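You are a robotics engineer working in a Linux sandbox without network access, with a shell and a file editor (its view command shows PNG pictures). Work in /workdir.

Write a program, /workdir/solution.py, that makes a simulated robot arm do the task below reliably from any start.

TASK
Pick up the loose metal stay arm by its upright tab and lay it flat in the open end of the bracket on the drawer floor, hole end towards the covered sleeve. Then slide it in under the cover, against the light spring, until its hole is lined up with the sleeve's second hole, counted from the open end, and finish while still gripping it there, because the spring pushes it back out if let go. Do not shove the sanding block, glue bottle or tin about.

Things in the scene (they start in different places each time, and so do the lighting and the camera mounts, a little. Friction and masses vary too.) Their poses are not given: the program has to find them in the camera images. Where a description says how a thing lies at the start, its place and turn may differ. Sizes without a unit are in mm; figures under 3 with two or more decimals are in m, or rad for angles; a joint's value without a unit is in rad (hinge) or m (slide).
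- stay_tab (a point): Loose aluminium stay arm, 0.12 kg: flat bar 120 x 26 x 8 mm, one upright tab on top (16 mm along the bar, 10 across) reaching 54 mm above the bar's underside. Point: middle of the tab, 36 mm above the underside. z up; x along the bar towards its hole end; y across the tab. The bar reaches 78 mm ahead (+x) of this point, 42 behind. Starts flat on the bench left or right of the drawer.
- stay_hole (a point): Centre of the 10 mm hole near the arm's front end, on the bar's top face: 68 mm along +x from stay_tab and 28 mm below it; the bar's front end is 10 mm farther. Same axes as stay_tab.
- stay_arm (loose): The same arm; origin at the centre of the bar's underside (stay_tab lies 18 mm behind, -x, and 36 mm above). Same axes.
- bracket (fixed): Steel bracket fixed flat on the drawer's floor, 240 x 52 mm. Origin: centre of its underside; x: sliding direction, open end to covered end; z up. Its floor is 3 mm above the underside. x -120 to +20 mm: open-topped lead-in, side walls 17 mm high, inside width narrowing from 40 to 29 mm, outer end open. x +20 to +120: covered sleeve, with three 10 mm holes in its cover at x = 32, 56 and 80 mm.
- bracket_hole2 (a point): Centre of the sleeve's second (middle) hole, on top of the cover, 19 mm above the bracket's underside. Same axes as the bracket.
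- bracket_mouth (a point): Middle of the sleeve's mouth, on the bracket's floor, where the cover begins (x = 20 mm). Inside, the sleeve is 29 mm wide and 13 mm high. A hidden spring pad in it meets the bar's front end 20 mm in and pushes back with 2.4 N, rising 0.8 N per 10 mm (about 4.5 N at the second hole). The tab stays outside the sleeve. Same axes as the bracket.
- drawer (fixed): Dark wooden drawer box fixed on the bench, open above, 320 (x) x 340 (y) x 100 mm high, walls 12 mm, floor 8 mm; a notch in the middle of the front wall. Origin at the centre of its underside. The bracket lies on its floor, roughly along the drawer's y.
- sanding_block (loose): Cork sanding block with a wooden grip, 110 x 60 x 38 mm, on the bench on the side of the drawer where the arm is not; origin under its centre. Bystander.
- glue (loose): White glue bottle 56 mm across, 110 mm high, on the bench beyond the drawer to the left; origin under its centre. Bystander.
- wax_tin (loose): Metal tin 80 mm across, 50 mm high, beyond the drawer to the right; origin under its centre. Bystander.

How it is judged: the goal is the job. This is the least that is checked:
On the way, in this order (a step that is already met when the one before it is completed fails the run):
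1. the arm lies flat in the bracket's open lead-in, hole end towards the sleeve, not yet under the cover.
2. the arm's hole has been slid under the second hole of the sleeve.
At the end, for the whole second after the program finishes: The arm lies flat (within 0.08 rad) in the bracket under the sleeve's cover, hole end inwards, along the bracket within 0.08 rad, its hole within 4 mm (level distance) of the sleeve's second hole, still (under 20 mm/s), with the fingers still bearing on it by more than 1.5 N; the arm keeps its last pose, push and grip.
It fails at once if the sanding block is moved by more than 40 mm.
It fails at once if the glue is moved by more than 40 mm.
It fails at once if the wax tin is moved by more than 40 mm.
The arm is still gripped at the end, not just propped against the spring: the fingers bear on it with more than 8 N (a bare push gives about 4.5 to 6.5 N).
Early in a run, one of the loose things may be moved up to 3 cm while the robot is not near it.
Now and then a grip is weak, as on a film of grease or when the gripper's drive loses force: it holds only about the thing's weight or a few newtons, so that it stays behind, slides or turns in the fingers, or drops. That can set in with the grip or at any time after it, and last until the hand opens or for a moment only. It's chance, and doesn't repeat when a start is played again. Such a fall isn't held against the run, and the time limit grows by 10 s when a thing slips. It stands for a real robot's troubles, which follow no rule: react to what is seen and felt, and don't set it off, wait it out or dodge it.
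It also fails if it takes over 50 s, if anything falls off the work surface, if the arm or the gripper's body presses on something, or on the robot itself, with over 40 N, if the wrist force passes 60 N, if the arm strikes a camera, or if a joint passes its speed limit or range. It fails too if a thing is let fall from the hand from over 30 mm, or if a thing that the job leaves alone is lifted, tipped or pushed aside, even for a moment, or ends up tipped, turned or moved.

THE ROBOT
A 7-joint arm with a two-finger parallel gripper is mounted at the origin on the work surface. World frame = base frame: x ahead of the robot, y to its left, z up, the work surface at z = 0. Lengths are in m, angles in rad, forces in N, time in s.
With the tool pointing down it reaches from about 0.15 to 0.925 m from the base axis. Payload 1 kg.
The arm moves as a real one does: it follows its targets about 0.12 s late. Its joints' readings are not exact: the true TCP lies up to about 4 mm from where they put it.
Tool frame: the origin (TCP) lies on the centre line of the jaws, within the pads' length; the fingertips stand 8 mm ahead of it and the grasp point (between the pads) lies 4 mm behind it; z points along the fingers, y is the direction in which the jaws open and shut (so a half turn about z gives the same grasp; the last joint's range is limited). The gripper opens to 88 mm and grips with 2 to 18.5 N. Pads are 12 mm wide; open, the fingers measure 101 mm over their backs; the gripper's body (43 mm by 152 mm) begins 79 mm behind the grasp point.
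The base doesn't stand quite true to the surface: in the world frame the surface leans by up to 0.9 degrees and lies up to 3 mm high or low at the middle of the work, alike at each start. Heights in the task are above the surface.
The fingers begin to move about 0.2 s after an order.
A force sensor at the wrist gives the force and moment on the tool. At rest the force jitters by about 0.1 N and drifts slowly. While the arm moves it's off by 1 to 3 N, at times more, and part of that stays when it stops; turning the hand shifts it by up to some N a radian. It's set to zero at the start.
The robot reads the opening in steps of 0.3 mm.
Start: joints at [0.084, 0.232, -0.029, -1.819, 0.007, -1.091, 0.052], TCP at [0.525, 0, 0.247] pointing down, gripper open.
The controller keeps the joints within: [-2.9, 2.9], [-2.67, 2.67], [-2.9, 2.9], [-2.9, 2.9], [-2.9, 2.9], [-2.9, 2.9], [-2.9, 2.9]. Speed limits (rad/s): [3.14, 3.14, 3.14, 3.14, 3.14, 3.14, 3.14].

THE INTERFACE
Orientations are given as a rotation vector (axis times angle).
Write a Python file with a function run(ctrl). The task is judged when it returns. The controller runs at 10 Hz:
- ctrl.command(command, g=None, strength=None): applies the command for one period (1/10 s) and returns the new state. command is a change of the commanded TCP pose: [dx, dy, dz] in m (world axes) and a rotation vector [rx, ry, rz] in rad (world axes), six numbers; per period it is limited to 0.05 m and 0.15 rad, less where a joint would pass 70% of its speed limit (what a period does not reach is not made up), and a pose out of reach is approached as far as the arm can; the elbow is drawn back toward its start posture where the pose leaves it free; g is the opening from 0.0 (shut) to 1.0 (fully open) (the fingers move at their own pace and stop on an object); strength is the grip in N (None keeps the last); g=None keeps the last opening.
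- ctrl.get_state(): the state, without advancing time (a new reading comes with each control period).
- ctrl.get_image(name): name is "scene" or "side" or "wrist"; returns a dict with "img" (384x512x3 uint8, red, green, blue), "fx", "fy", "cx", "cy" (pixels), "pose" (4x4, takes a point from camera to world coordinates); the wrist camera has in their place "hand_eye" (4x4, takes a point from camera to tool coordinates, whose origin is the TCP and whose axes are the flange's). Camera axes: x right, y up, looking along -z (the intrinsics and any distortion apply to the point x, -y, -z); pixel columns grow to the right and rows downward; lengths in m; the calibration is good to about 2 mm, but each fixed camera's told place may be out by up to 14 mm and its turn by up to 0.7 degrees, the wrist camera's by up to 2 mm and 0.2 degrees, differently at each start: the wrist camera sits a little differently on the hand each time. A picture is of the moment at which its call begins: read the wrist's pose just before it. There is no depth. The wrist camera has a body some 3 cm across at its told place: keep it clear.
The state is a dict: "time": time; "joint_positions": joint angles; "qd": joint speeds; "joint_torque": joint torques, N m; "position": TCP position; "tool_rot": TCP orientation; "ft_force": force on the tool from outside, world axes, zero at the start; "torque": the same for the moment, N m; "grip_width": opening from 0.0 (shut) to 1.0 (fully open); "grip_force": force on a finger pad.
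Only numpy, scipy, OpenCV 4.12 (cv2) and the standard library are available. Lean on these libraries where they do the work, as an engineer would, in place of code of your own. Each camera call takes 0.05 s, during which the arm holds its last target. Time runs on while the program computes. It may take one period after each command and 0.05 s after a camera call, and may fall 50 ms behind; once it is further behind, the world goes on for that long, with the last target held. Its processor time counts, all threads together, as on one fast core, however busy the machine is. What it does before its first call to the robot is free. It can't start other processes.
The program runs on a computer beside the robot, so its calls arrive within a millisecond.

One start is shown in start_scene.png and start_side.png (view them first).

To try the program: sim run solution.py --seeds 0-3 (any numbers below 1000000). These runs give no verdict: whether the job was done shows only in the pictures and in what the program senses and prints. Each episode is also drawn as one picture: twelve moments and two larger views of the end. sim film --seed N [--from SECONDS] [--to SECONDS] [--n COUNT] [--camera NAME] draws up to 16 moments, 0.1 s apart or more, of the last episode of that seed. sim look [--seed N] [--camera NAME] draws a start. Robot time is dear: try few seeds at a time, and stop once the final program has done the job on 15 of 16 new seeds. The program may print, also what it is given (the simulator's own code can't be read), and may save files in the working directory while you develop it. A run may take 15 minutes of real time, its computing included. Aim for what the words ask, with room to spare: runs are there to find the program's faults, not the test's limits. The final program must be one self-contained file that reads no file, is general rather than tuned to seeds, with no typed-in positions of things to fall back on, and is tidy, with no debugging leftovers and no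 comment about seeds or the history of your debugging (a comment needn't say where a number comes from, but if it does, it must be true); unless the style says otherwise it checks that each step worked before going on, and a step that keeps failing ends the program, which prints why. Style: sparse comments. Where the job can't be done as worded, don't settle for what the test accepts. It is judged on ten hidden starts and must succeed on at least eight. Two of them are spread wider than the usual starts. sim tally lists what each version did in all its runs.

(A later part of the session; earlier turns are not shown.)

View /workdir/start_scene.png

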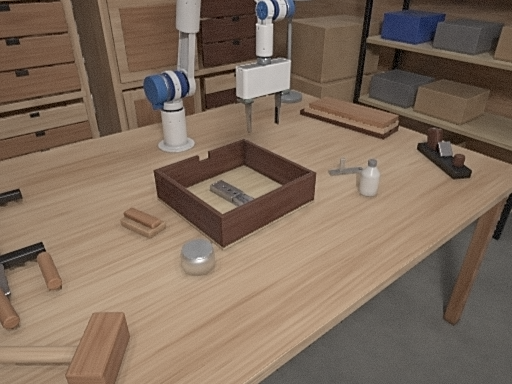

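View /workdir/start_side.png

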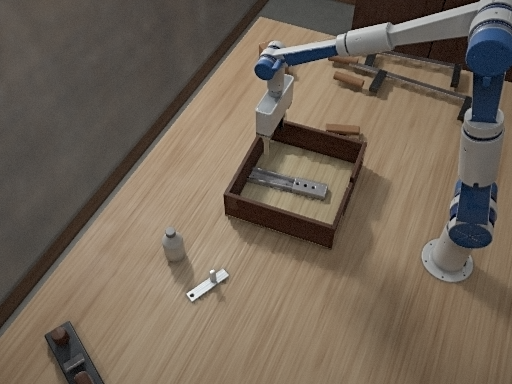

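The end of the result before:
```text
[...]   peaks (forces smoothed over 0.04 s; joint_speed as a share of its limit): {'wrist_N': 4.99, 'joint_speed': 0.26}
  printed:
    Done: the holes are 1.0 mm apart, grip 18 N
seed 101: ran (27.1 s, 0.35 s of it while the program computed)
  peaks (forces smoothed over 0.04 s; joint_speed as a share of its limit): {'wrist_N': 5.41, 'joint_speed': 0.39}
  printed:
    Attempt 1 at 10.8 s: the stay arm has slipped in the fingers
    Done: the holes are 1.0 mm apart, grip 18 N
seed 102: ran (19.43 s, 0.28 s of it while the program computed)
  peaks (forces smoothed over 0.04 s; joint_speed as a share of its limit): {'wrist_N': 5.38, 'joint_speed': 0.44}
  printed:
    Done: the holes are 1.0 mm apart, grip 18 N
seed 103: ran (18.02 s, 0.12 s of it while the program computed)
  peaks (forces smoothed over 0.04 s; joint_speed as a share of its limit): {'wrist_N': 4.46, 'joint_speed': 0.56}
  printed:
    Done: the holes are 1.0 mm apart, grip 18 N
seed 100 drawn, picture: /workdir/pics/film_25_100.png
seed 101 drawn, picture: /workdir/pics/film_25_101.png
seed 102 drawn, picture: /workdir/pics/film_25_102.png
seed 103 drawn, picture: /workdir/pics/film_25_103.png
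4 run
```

```bash
cd /workdir; sim film --seed 101 --from 7.5 --to 13 --n 12 --camera wrist
```

View /workdir/pics/film_25_101.png

```text
picture: /workdir/pics/part_0_101.png
```

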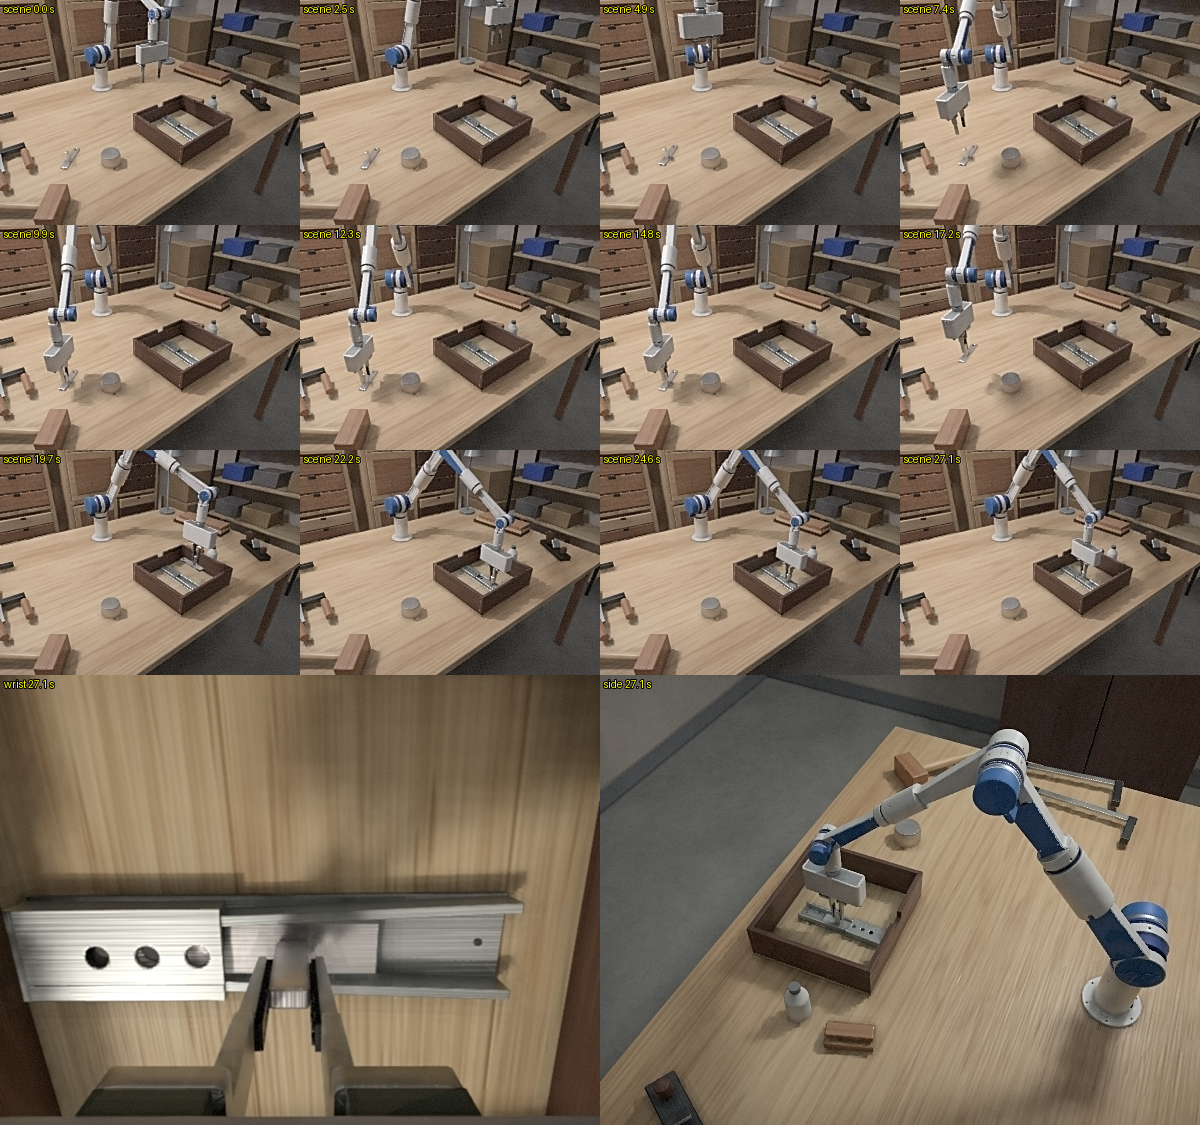

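View /workdir/pics/part_0_101.png

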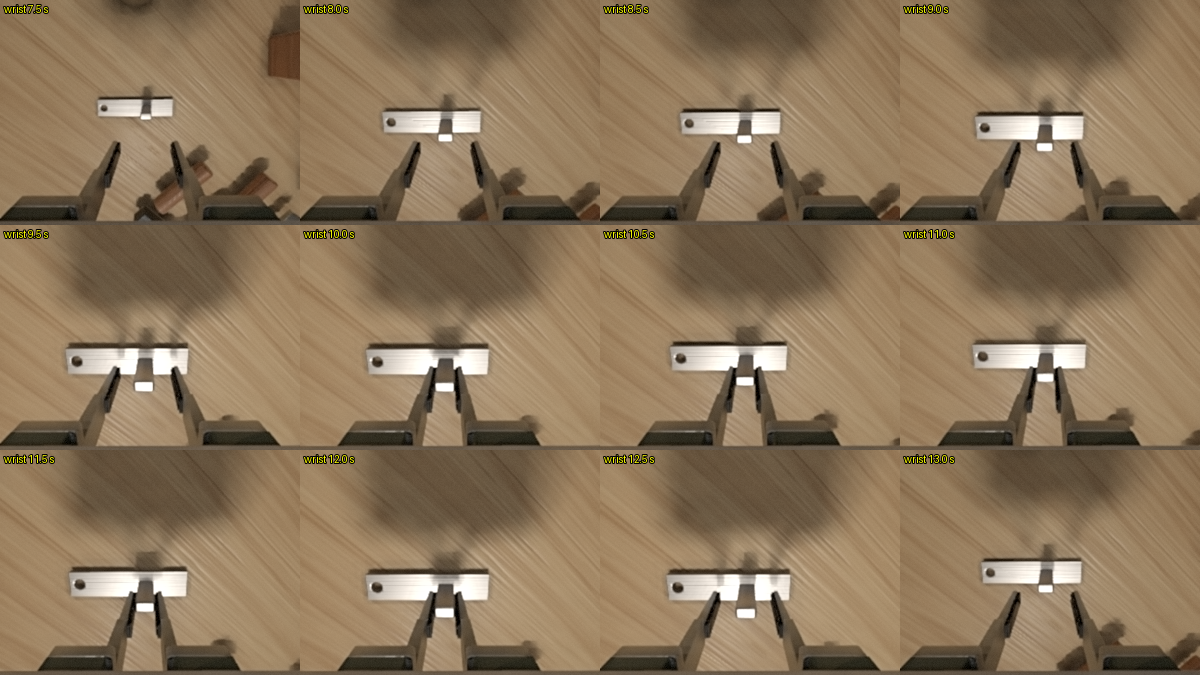

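```bash
cd /workdir; sim run solution.py --seeds 104-109 | grep -v drawn
```

```text
seed 104: ran (17.63 s, 0.13 s of it while the program computed)
  peaks (forces smoothed over 0.04 s; joint_speed as a share of its limit): {'wrist_N': 6.43, 'joint_speed': 0.4}
  printed:
    Done: the holes are 1.0 mm apart, grip 18 N
seed 105: ran (18.45 s, 0.2 s of it while the program computed)
  peaks (forces smoothed over 0.04 s; joint_speed as a share of its limit): {'wrist_N': 4.66, 'joint_speed': 0.41}
  printed:
    Done: the holes are 0.7 mm apart, grip 18 N
seed 106: ran (18.3 s, 0.2 s of it while the program computed)
  peaks (forces smoothed over 0.04 s; joint_speed as a share of its limit): {'wrist_N': 4.59, 'joint_speed': 0.26}
  printed:
    Done: the holes are 1.2 mm apart, grip 18 N
seed 107: ran (23.05 s, 0.35 s of it while the program computed)
  peaks (forces smoothed over 0.04 s; joint_speed as a share of its limit): {'wrist_N': 5.71, 'joint_speed': 0.26}
  printed:
    Done: the holes are 1.1 mm apart, grip 18 N
seed 108: ran (25.94 s, 0.39 s of it while the program computed)
  peaks (forces smoothed over 0.04 s; joint_speed as a share of its limit): {'wrist_N': 5.28, 'joint_speed': 0.51}
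  printed:
    Done: the holes are 0.8 mm apart, grip 18 N
seed 109: ran (18.25 s, 0.15 s of it while the program computed)
  peaks (forces smoothed over 0.04 s; joint_speed as a share of its limit): {'wrist_N': 6.1, 'joint_speed': 0.27}
  printed:
    Done: the holes are 0.8 mm apart, grip 18 N
6 run
```

```bash
cd /workdir; sim run solution.py --seeds 110-115 | grep -v drawn; ls pics | tail -20
```

```text
seed 110: ran (18.64 s, 0.14 s of it while the program computed)
  peaks (forces smoothed over 0.04 s; joint_speed as a share of its limit): {'wrist_N': 4.78, 'joint_speed': 0.26}
  printed:
    Done: the holes are 0.5 mm apart, grip 18 N
seed 111: ran (17.87 s, 0.17 s of it while the program computed)
  peaks (forces smoothed over 0.04 s; joint_speed as a share of its limit): {'wrist_N': 5.54, 'joint_speed': 0.35}
  printed:
    Done: the holes are 0.8 mm apart, grip 18 N
seed 112: ran (18.61 s, 0.21 s of it while the program computed)
  peaks (forces smoothed over 0.04 s; joint_speed as a share of its limit): {'wrist_N': 4.45, 'joint_speed': 0.3}
  printed:
    Done: the holes are 0.9 mm apart, grip 18 N
seed 113: ran (18.18 s, 0.18 s of it while the program computed)
  peaks (forces smoothed over 0.04 s; joint_speed as a share of its limit): {'wrist_N': 4.66, 'joint_speed': 0.55}
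  printed:
    Done: the holes are 0.8 mm apart, grip 18 N
seed 114: ran (18.13 s, 0.13 s of it while the program computed)
  peaks (forces smoothed over 0.04 s; joint_speed as a share of its limit): {'wrist_N': 4.75, 'joint_speed': 0.53}
  printed:
    Done: the holes are 1.0 mm apart, grip 18 N
seed 115: ran (22.41 s, 0.31 s of it while the program computed)
  peaks (forces smoothed over 0.04 s; joint_speed as a share of its limit): {'wrist_N': 5.16, 'joint_speed': 0.26}
  printed:
    Done: the holes are 1.2 mm apart, grip 18 N
6 run
film_37_112.png
film_37_113.png
film_37_114.png
film_37_115.png
film_4_2.png
film_4_3.png
film_6_2.png
film_6_3.png
film_9_0.png
film_9_1.png
film_9_2.png
look_1.png
look_2.png
look_3.png
look_4.png
look_5.png
look_6.png
look_7.png
look_8.png
part_0_101.png
```

```bash
cd /workdir; python3 - <<'E'
import cv2,glob,numpy as np
I=[];J=[]
for s in range(100,116):
    im=cv2.imread(glob.glob(f'pics/film_*_{s}.png')[0]); c=im[860:1060,0:560].copy(); c=cv2.resize(c,(448,160)); cv2.putText(c,str(s),(5,20),0,.7,(0,255,0),2)
    I.append(np.vstack([c,cv2.resize(np.hstack([im[:225,:300],im[450:675,900:1200]]),(448,168))]))
    if s in(107,108,115): J.append(im[:450])
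cv2.imwrite('m0.png',np.vstack([np.hstack(I[k:k+4]) for k in range(0,16,4)])); cv2.imwrite('m1.png',np.vstack(J))
E
sim tally
```

View /workdir/m0.png

View /workdir/m1.png

```text
version 1, collect.py: 2 runs, on seeds 0-1; peak wrist force 1 N, highest fall 0 mm, largest shift of a thing to be left alone 0 mm
version 2, proto.py: 2 runs, on seeds 2-3; peak wrist force 38 N, highest fall 0 mm, largest shift of a thing to be left alone 0 mm
version 3, dev.py: 2 runs, on seeds 2-3; peak wrist force 15 N, highest fall 0 mm, largest shift of a thing to be left alone 0 mm
version 4, dev.py: 3 runs, on seeds 0-2; peak wrist force 12 N, highest fall 0 mm, largest shift of a thing to be left alone 0 mm
version 5, dev.py: 3 runs, on seeds 4-6; peak wrist force 20 N, highest fall 13 mm, largest shift of a thing to be left alone 0 mm
version 6, dev.py: 3 runs, on seeds 4-6; peak wrist force 11 N, highest fall 88 mm, largest shift of a thing to be left alone 0 mm
version 7, dev.py: 3 runs, on seeds 4-6; peak wrist force 47 N, highest fall 33 mm, largest shift of a thing to be left alone 0 mm
version 8, dev.py: 2 runs, on seeds 7-8; peak wrist force 7 N, highest fall 0 mm, largest shift of a thing to be left alone 0 mm
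version 9, dev.py: 1 runs, on seeds 5; peak wrist force 12 N, highest fall 33 mm, largest shift of a thing to be left alone 0 mm
version 10, solution.py as it stands: 16 runs, on seeds 100-115; peak wrist force 6 N, highest fall 0 mm, largest shift of a thing to be left alone 0 mm
```

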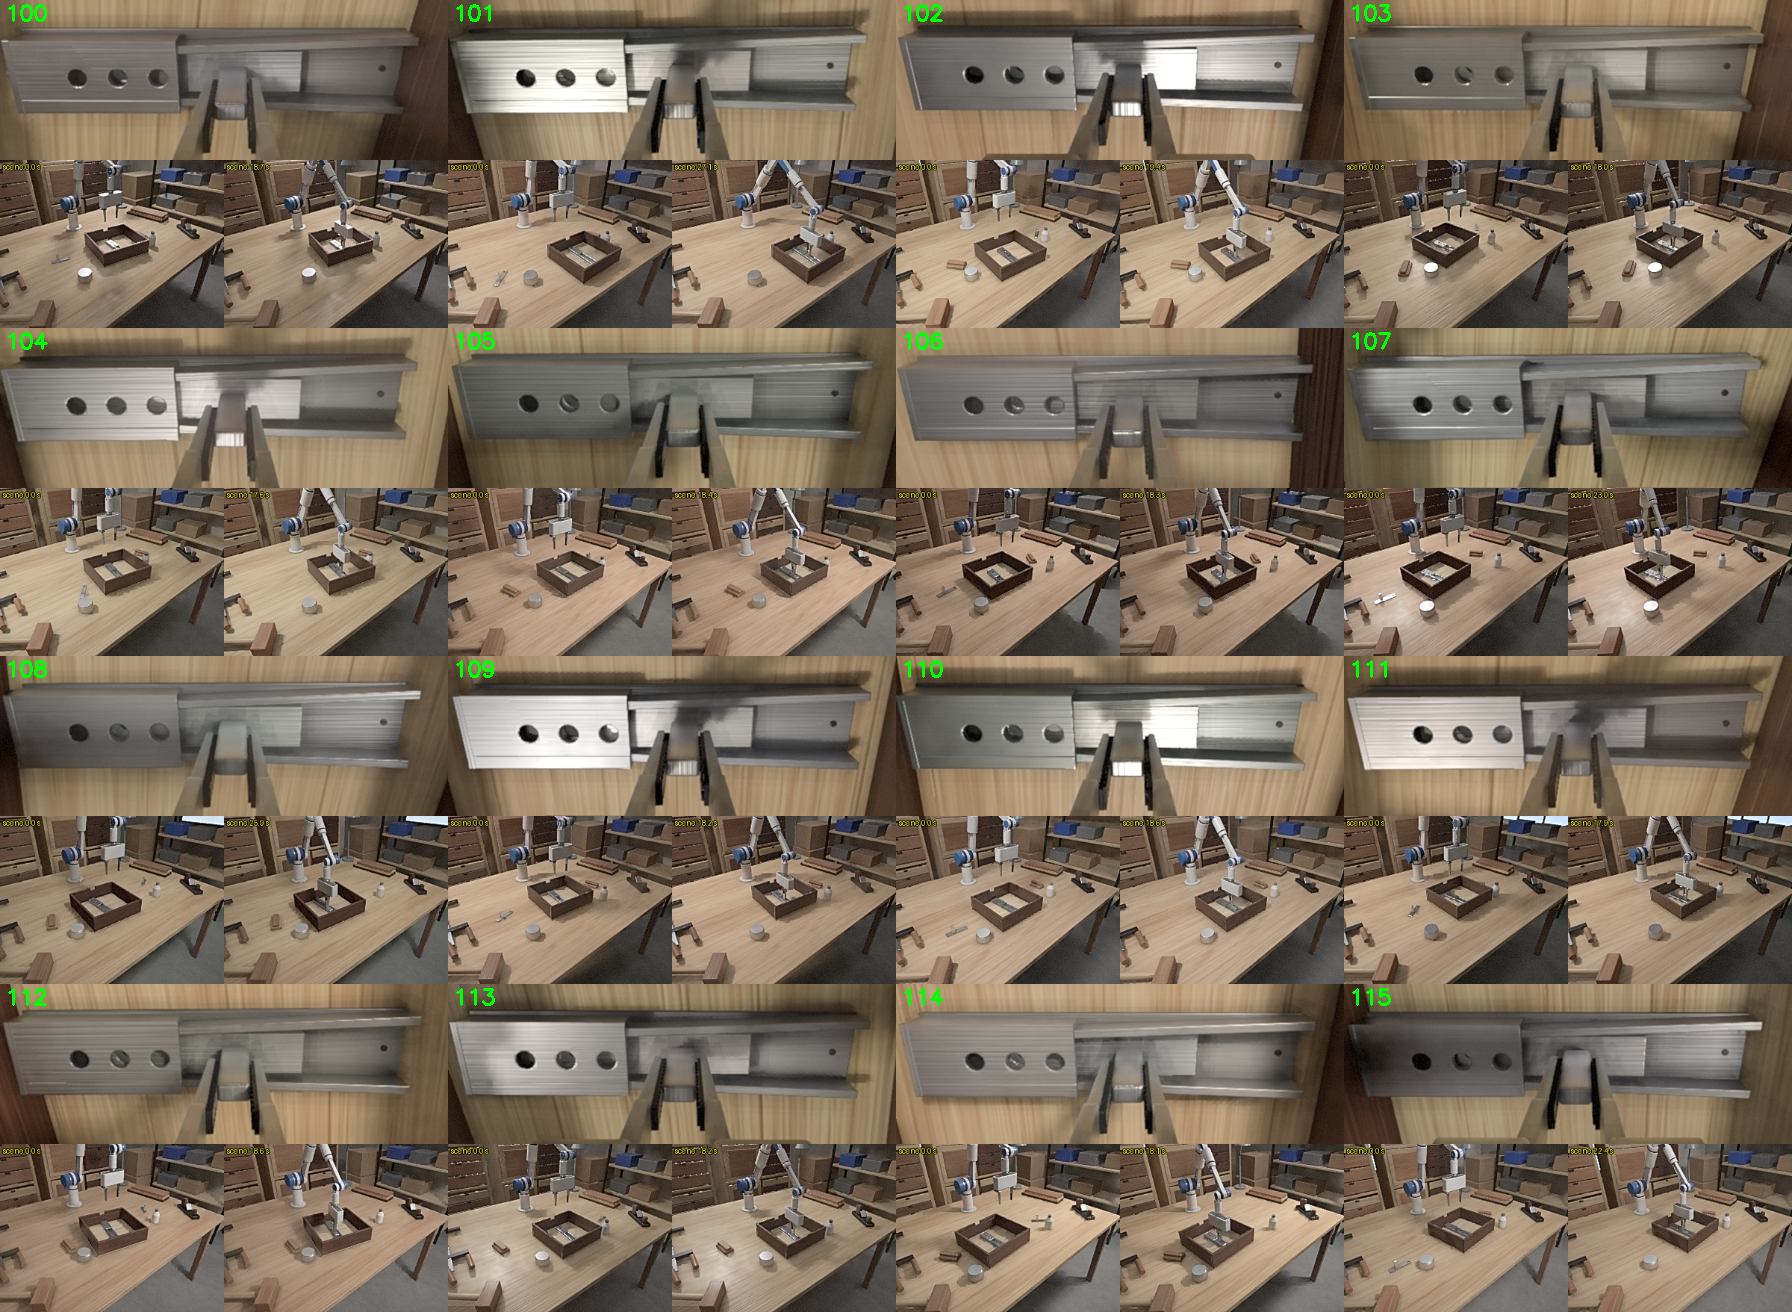

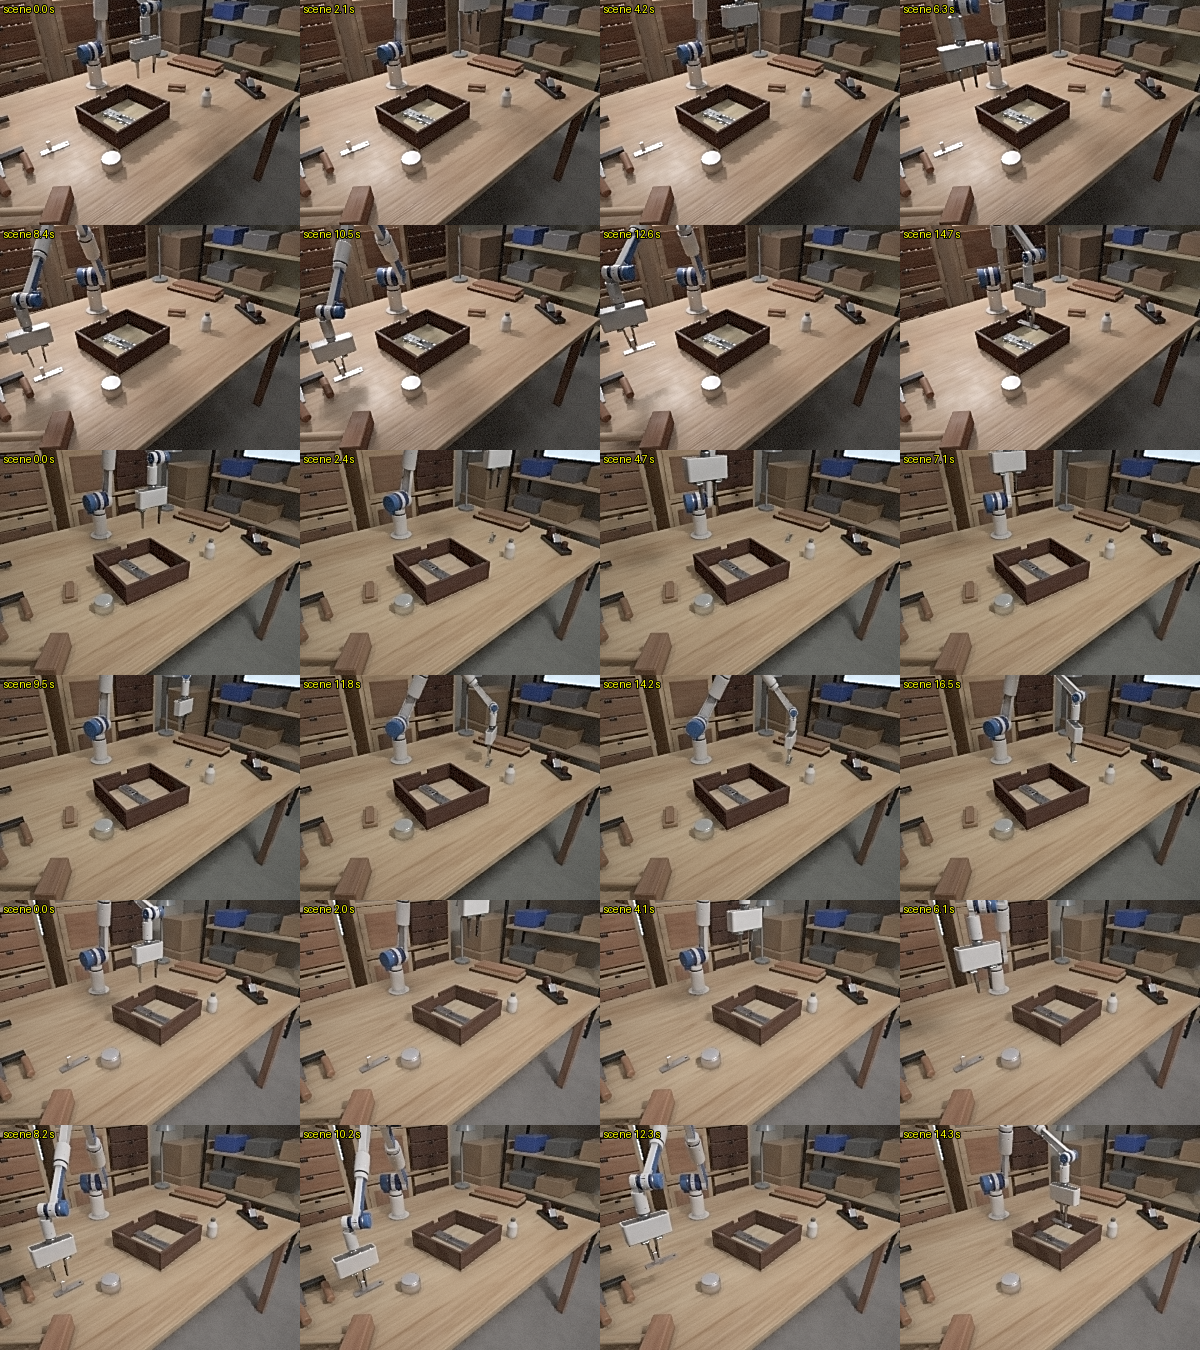

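```bash
cd /workdir; sim film --seed 108 --from 1.4 --to 9.2 --n 16 --camera wrist
```

```text
picture: /workdir/pics/part_1_108.png
```

View /workdir/pics/part_1_108.png

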